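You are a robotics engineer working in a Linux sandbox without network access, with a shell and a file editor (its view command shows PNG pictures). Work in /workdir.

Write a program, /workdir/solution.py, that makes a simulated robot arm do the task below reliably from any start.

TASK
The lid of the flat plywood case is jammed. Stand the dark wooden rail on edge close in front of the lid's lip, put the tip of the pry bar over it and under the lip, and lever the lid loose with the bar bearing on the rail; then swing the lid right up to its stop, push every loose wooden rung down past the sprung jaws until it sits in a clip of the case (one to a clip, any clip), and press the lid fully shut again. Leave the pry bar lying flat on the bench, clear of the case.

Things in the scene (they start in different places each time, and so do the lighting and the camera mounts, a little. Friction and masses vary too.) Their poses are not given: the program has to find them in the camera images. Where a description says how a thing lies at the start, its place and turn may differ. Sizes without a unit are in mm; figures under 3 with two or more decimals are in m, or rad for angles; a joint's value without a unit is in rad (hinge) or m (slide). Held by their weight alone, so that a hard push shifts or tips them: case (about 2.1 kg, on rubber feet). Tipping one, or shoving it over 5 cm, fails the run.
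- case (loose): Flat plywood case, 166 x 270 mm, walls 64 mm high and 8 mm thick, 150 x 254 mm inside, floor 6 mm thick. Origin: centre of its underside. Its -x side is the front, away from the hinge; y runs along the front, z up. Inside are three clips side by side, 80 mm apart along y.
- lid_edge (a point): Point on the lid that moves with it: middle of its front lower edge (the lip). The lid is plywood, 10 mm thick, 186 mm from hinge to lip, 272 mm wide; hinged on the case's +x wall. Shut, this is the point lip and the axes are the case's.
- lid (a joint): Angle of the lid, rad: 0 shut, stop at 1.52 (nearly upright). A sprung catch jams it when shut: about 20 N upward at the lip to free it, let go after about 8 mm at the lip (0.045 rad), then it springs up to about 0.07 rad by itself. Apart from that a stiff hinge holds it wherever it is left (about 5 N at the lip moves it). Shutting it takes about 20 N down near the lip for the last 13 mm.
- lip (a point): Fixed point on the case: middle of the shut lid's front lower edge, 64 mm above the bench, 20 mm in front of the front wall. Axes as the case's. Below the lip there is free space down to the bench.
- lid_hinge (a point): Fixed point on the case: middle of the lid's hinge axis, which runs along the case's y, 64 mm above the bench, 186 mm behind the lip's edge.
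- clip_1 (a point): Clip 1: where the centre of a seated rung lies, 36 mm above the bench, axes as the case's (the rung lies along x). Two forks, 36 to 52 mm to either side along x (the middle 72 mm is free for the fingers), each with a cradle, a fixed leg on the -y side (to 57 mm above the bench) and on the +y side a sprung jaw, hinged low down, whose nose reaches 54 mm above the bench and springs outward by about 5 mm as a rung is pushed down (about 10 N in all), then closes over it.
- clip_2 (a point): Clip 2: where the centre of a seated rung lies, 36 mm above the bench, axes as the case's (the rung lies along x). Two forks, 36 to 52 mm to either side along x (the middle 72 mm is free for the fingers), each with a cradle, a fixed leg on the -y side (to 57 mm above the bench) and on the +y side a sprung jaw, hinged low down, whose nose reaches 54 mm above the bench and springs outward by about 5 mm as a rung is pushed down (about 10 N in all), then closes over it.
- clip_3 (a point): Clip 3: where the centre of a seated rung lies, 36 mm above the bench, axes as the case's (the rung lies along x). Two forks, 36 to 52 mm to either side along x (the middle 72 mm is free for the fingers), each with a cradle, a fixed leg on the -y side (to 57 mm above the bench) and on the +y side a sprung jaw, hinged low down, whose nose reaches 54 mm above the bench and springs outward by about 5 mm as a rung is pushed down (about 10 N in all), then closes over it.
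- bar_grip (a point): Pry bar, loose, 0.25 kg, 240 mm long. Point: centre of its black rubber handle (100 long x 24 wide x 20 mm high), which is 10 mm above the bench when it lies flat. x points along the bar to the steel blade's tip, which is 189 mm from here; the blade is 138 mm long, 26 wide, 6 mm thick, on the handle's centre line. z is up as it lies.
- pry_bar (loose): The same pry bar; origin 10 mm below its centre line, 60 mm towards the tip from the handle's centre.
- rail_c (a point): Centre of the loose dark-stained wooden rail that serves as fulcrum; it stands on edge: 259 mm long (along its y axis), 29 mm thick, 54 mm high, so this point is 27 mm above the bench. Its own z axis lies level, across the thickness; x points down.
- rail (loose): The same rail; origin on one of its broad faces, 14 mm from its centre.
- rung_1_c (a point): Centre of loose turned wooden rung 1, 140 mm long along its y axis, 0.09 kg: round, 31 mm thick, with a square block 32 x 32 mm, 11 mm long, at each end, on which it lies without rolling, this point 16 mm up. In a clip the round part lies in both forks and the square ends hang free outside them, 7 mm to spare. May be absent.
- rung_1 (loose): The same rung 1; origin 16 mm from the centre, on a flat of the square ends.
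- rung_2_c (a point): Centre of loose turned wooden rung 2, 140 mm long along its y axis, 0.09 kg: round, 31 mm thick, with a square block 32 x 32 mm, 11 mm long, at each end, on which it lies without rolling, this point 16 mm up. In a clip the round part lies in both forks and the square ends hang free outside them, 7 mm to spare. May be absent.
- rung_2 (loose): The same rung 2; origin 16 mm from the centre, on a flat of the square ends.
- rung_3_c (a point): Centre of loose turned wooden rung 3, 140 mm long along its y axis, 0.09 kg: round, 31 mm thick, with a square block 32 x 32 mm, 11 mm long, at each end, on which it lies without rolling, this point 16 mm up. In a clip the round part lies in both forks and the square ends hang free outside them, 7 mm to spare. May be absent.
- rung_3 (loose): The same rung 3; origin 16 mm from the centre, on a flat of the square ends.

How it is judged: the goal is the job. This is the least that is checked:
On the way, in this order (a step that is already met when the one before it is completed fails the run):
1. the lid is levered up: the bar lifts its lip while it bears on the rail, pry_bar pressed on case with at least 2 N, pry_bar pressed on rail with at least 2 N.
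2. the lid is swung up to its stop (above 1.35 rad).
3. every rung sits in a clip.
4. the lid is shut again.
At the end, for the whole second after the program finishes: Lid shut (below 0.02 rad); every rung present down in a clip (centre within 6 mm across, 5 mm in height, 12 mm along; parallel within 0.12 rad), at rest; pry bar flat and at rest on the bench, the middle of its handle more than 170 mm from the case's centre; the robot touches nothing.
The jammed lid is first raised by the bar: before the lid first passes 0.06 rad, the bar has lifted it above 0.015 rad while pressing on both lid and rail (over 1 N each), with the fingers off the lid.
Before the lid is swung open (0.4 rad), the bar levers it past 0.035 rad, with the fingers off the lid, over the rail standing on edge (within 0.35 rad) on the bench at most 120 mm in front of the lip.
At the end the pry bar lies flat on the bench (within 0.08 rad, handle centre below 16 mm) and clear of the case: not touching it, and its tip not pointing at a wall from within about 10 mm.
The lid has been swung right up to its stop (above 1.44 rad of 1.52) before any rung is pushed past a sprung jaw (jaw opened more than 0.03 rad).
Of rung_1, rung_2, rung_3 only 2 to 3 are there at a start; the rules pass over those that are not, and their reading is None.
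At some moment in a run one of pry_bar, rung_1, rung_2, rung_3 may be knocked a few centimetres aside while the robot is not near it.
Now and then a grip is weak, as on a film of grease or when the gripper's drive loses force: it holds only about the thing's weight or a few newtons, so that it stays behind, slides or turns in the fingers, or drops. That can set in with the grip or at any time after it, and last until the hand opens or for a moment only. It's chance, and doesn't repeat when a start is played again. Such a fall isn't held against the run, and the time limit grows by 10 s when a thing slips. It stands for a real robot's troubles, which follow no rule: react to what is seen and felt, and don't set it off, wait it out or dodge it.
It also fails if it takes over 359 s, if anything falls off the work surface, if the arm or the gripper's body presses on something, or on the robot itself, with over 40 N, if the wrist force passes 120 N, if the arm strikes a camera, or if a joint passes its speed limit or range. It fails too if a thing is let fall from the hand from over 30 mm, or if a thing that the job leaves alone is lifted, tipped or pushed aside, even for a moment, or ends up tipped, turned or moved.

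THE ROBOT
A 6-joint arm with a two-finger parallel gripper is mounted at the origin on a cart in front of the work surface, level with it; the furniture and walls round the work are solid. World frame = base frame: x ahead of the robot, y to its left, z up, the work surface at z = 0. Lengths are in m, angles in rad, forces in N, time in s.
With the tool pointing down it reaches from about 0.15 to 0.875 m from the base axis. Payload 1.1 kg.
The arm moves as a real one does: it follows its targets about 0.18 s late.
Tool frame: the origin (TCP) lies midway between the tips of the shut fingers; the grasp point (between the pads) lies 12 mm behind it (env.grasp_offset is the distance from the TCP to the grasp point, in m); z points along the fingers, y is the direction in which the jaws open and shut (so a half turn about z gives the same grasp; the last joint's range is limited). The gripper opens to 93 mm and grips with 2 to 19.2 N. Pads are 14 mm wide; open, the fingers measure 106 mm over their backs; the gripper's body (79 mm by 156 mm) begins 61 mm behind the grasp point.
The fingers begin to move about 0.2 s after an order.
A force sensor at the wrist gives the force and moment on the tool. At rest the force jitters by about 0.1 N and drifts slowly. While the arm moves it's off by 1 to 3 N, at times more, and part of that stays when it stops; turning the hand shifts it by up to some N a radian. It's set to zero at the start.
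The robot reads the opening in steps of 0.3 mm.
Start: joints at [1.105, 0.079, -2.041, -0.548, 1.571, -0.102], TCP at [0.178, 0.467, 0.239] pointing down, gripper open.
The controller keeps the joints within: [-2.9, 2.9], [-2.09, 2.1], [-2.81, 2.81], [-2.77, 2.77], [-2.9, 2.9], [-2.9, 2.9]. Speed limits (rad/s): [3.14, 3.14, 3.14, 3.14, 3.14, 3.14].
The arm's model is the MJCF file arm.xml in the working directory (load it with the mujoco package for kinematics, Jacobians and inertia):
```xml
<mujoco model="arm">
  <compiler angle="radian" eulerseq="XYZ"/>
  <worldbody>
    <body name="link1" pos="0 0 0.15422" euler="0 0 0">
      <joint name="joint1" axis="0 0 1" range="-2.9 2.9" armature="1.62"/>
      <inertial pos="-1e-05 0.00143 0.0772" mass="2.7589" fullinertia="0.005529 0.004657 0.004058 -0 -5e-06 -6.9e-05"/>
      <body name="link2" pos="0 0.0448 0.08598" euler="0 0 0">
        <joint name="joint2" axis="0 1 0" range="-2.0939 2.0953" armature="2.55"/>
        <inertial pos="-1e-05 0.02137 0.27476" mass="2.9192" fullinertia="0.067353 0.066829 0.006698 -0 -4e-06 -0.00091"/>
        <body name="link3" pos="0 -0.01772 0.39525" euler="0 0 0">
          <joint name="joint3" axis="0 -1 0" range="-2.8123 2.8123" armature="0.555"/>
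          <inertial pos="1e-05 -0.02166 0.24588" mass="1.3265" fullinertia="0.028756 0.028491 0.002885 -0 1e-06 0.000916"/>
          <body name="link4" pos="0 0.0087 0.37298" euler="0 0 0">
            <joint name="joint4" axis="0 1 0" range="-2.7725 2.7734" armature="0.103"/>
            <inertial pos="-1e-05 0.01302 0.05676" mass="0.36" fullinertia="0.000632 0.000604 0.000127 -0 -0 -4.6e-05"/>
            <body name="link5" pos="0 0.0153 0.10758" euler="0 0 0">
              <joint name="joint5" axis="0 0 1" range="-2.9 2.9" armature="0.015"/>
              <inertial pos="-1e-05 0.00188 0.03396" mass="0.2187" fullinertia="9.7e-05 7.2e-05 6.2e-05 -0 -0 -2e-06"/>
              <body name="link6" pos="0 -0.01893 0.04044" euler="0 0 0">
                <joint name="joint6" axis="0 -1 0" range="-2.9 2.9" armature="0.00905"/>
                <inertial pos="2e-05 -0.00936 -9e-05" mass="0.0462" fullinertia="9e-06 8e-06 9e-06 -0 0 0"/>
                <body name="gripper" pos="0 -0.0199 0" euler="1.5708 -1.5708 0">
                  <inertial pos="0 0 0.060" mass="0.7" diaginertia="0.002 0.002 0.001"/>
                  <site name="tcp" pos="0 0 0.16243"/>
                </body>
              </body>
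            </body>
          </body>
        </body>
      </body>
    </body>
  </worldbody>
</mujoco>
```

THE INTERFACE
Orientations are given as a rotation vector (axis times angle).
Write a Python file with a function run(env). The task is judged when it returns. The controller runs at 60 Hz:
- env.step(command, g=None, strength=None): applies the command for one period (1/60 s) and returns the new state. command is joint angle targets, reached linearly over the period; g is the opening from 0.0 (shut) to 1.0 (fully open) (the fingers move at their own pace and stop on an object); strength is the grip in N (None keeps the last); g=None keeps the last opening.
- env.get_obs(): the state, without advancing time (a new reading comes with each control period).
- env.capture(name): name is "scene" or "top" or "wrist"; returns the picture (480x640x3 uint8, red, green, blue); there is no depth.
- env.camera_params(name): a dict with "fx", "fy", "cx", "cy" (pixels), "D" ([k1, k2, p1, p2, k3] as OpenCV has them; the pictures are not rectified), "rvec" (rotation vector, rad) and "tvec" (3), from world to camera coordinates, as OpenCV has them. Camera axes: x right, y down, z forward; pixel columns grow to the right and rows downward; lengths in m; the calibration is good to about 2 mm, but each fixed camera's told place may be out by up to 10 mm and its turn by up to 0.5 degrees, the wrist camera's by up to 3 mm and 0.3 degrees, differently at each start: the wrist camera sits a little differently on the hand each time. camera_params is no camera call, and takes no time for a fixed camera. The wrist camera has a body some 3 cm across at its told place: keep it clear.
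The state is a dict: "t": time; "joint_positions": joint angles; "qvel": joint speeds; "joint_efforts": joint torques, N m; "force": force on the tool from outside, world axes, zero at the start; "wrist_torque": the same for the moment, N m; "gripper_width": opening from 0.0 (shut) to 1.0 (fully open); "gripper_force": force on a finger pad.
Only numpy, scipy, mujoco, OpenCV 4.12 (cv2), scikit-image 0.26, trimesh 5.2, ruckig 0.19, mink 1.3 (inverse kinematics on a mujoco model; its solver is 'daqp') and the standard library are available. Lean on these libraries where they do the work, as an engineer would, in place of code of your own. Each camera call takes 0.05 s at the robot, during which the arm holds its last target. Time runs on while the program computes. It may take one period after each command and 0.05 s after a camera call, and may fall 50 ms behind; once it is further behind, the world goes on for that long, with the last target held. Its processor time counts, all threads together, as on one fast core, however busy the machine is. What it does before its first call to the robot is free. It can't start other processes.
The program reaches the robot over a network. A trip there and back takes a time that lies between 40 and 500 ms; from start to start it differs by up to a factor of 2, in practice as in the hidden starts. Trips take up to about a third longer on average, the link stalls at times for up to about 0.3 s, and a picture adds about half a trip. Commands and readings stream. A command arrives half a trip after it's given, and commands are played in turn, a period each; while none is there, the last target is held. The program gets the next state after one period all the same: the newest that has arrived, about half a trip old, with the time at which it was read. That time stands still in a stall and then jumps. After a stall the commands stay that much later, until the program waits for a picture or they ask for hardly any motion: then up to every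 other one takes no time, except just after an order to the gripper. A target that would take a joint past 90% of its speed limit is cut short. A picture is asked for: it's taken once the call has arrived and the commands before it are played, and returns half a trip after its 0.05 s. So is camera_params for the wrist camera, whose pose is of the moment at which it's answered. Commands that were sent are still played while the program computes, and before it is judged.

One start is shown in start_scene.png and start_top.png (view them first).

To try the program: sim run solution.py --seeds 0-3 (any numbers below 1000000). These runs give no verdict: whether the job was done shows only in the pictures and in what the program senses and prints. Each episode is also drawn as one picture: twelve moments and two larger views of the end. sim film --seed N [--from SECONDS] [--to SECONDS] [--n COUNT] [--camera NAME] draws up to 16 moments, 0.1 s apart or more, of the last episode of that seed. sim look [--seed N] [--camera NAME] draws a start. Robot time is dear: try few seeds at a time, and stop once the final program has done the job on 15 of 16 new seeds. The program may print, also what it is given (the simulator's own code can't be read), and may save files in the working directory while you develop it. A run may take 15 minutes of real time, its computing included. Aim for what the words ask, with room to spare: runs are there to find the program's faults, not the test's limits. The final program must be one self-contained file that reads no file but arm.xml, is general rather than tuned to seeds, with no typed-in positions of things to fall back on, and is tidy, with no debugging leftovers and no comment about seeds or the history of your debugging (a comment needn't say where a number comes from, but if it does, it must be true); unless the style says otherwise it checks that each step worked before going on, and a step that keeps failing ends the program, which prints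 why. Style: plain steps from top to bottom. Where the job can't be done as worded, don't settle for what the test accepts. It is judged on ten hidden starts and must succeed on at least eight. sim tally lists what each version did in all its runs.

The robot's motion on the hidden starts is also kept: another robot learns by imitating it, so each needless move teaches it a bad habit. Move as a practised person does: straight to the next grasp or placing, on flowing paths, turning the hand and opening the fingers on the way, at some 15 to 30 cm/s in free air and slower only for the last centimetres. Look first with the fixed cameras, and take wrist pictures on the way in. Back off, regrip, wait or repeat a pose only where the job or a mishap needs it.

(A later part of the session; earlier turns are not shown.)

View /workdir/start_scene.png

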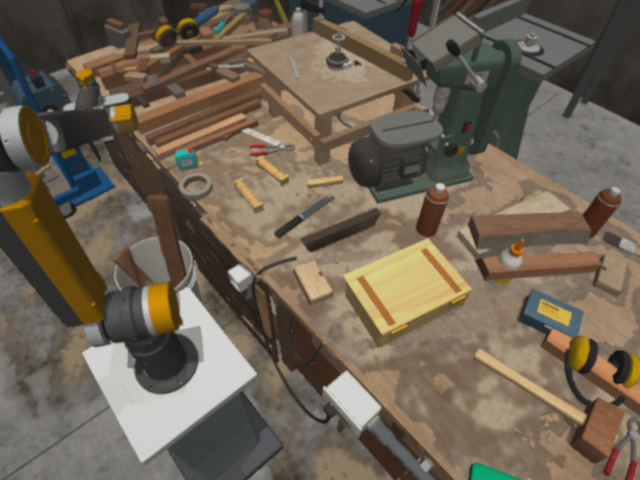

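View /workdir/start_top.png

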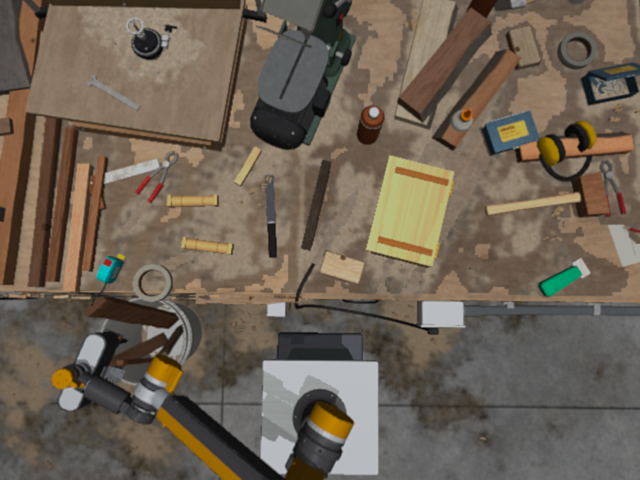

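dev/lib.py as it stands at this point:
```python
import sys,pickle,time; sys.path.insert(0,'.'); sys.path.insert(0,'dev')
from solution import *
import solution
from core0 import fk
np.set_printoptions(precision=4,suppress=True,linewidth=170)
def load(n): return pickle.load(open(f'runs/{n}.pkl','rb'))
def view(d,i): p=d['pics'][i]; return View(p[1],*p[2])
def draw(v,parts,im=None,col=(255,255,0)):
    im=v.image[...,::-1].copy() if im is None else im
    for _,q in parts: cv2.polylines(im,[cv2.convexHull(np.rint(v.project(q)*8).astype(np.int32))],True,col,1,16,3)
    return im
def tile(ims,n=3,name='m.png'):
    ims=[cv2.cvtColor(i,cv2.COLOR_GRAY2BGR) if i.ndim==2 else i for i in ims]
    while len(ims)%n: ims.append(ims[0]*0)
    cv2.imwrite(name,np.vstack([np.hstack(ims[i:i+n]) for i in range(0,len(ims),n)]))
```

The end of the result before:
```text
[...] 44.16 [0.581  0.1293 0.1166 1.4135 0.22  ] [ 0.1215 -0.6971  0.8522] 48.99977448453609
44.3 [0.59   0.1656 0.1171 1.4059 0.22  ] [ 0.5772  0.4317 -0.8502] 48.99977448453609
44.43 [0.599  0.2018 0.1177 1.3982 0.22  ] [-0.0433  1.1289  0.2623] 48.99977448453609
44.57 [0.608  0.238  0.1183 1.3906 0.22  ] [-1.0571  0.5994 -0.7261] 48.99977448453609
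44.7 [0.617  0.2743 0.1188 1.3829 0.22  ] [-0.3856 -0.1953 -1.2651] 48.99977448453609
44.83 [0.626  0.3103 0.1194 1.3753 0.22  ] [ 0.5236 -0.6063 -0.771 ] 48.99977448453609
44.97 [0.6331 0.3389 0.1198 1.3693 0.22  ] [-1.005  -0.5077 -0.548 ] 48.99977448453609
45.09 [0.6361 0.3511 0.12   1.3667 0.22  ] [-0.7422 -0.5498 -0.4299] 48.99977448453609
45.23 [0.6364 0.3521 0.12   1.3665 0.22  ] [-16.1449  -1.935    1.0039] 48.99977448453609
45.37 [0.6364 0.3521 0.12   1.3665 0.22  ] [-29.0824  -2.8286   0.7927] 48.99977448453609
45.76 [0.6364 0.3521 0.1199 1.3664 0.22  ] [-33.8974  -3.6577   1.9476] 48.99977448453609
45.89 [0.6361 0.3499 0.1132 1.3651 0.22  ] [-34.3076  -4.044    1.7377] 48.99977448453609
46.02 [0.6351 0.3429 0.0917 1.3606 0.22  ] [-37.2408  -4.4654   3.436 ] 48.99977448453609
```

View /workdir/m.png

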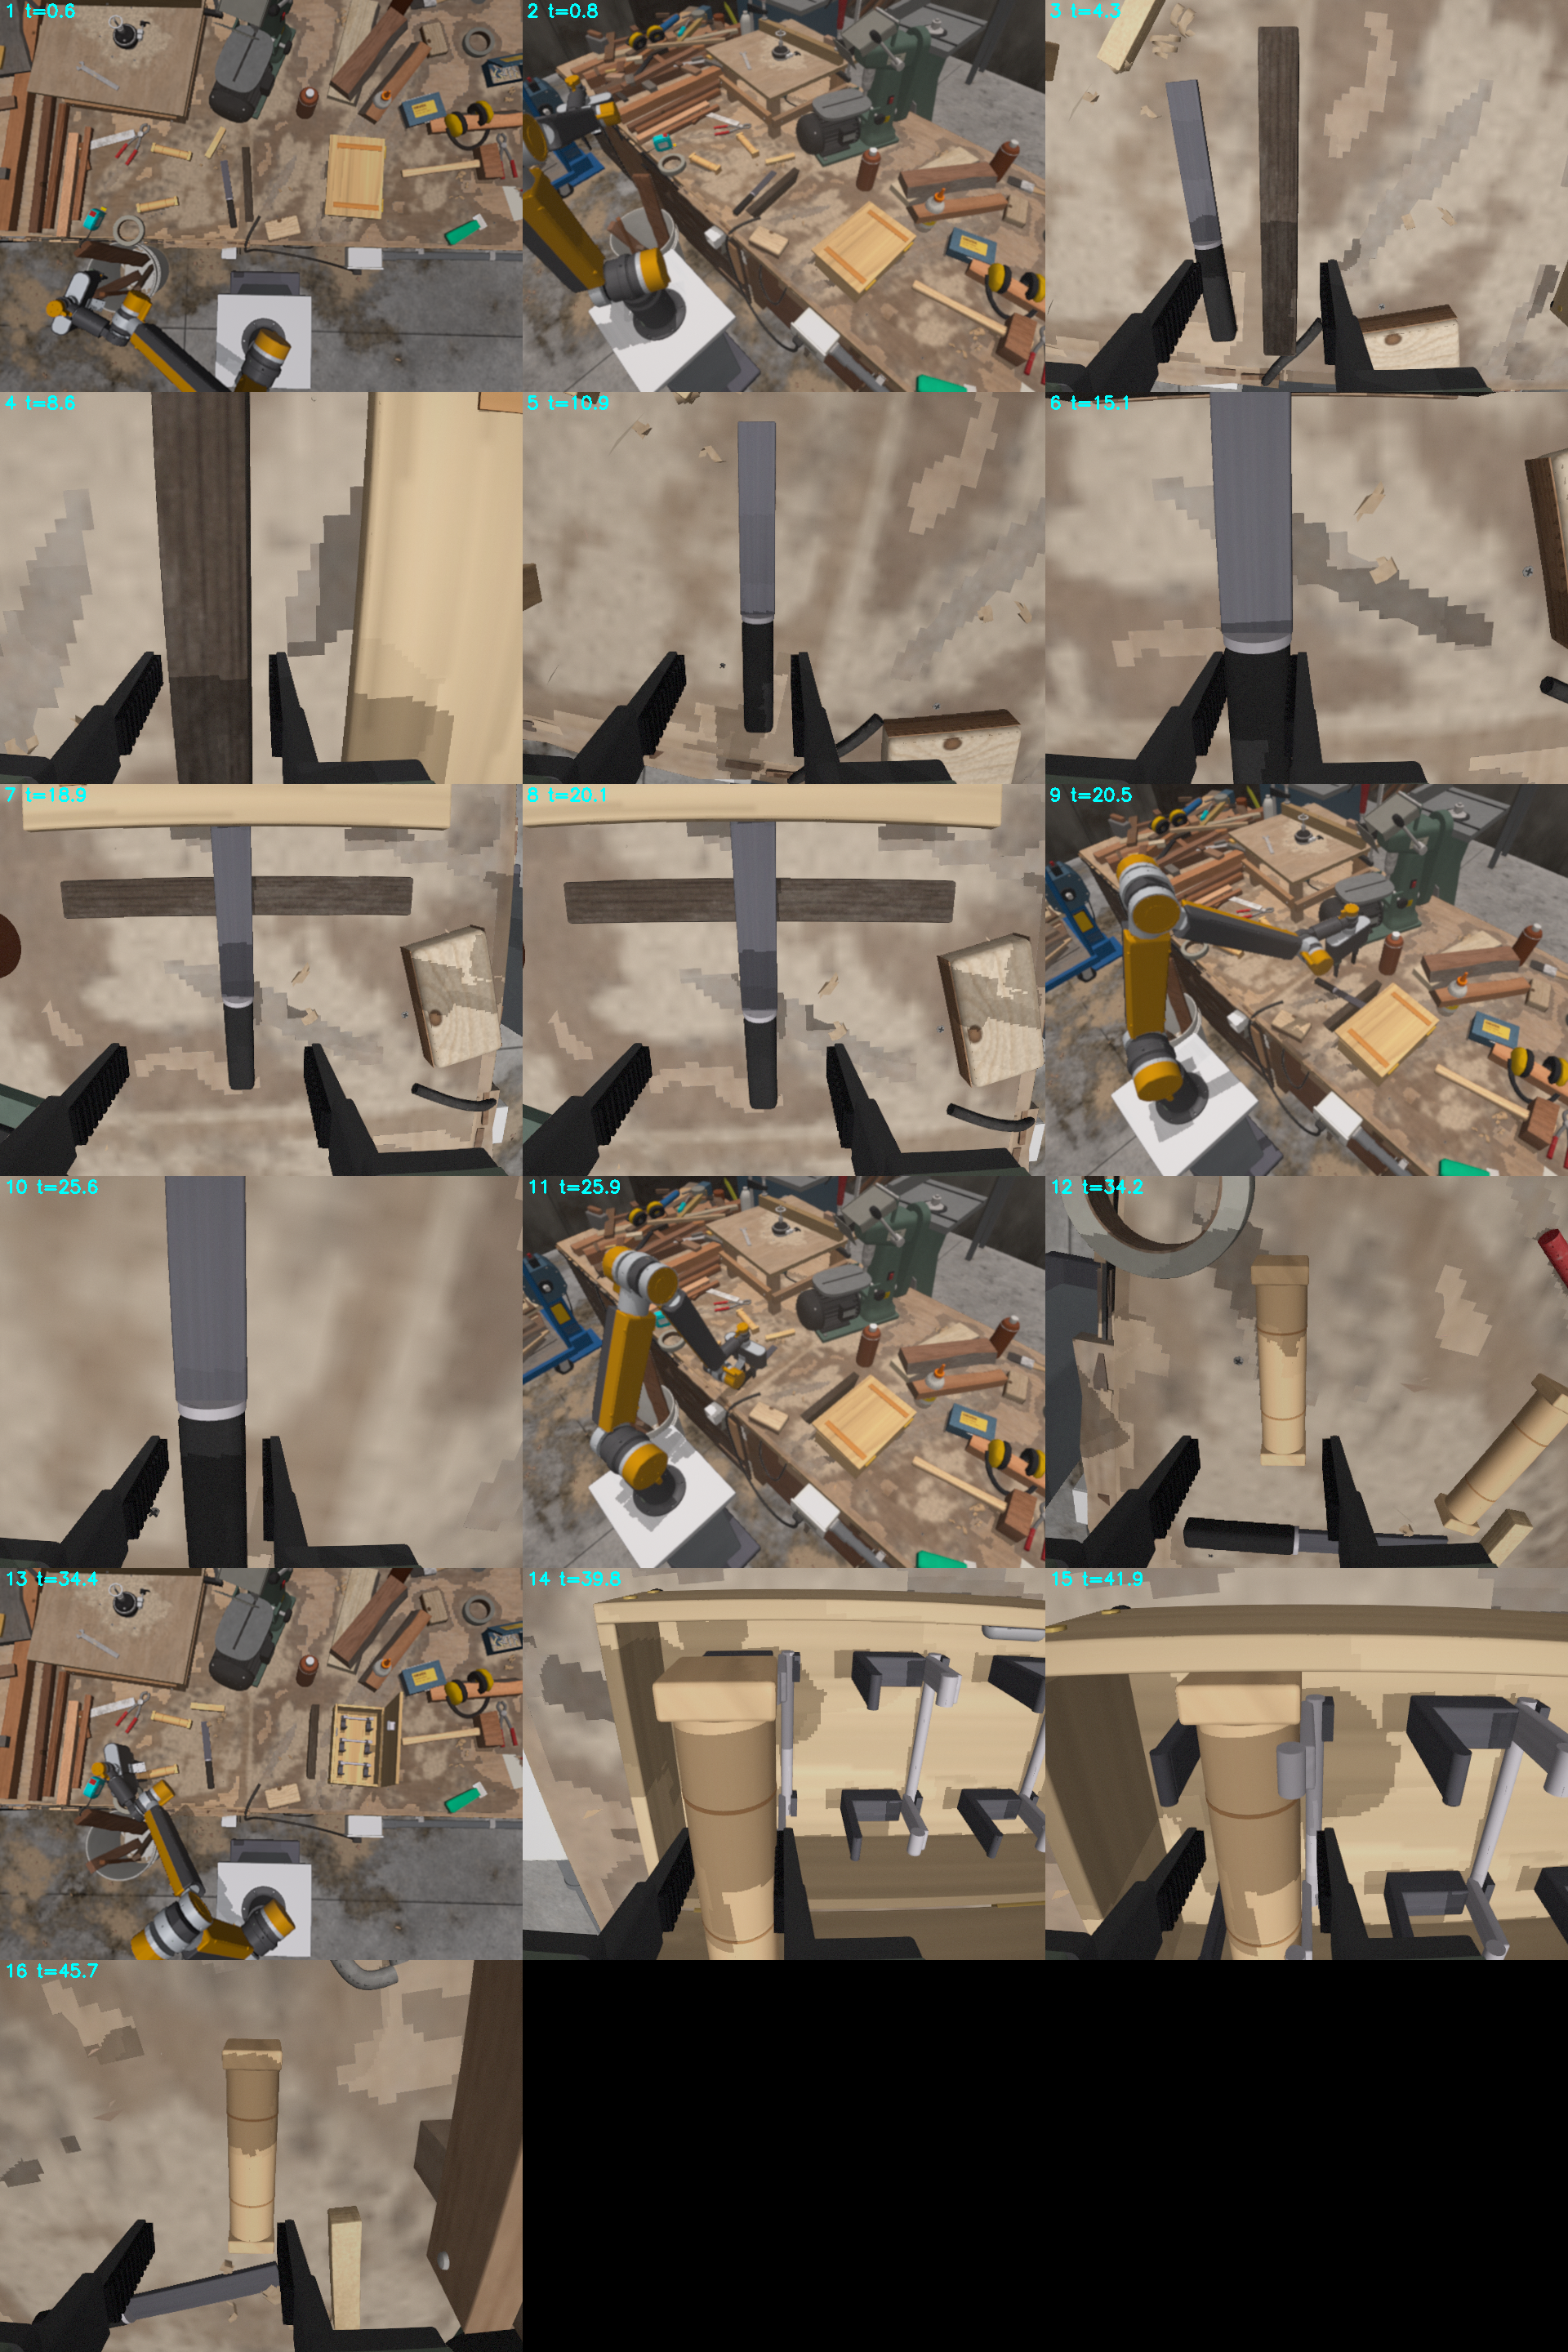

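```bash
cd /workdir && sim film --seed 6 --from 22.5 --to 25.5 --n 12 --camera scene; python - <<'E'
import sys; sys.path.insert(0,'dev')
from lib import *
d=load(34248)
for l in d['log'][-60::8]: print(round(l[2]['t'],2),fk(l[2]['joint_positions'])[0],l[2]['force'],l[2]['wrist_torque'])
a=view(d,1).image[0:200,0:420,::-1]; b=view(d,2).image[0:260,200:620,::-1]
cv2.imwrite('m.png',cv2.resize(np.vstack([a,b]),None,fx=4,fy=4,interpolation=cv2.INTER_CUBIC))
tile([cv2.resize(view(d,i).image[130:260,220:420,::-1],None,fx=3,fy=3) for i in (2,9,11)],3,'m0.png')
E
```

View /workdir/m.png

View /workdir/m0.png

```text
picture: /workdir/pics/part_2_6.png
44.8 [0.5936 0.1771 0.1177] [ 0.6707  0.065  -0.7784] [ 0.1167 -0.0065  0.0031]
44.92 [0.6021 0.211  0.1182] [-1.285   0.5773 -1.2093] [ 0.113  -0.0112  0.0008]
45.07 [0.6118 0.2495 0.1188] [ 0.035  -0.0406 -0.9489] [ 0.1171 -0.0137  0.0025]
45.2 [0.6197 0.2859 0.1188] [-14.011   -0.8205   0.9992] [ 0.0554  0.5786 -0.4067]
45.33 [0.6233 0.3201 0.1161] [-27.3205  -2.2173   1.6449] [-0.0237  1.0621 -0.7782]
45.73 [0.6276 0.3544 0.1151] [-33.2534  -3.4705   1.83  ] [-0.0854  1.3431 -0.983 ]
45.86 [0.6276 0.3549 0.1151] [-34.3613  -4.1341   1.6028] [-0.1166  1.3749 -1.0499]
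45.99 [0.6276 0.355  0.1151] [-34.8767  -3.869    2.8711] [-0.1242  1.331  -1.0516]
```

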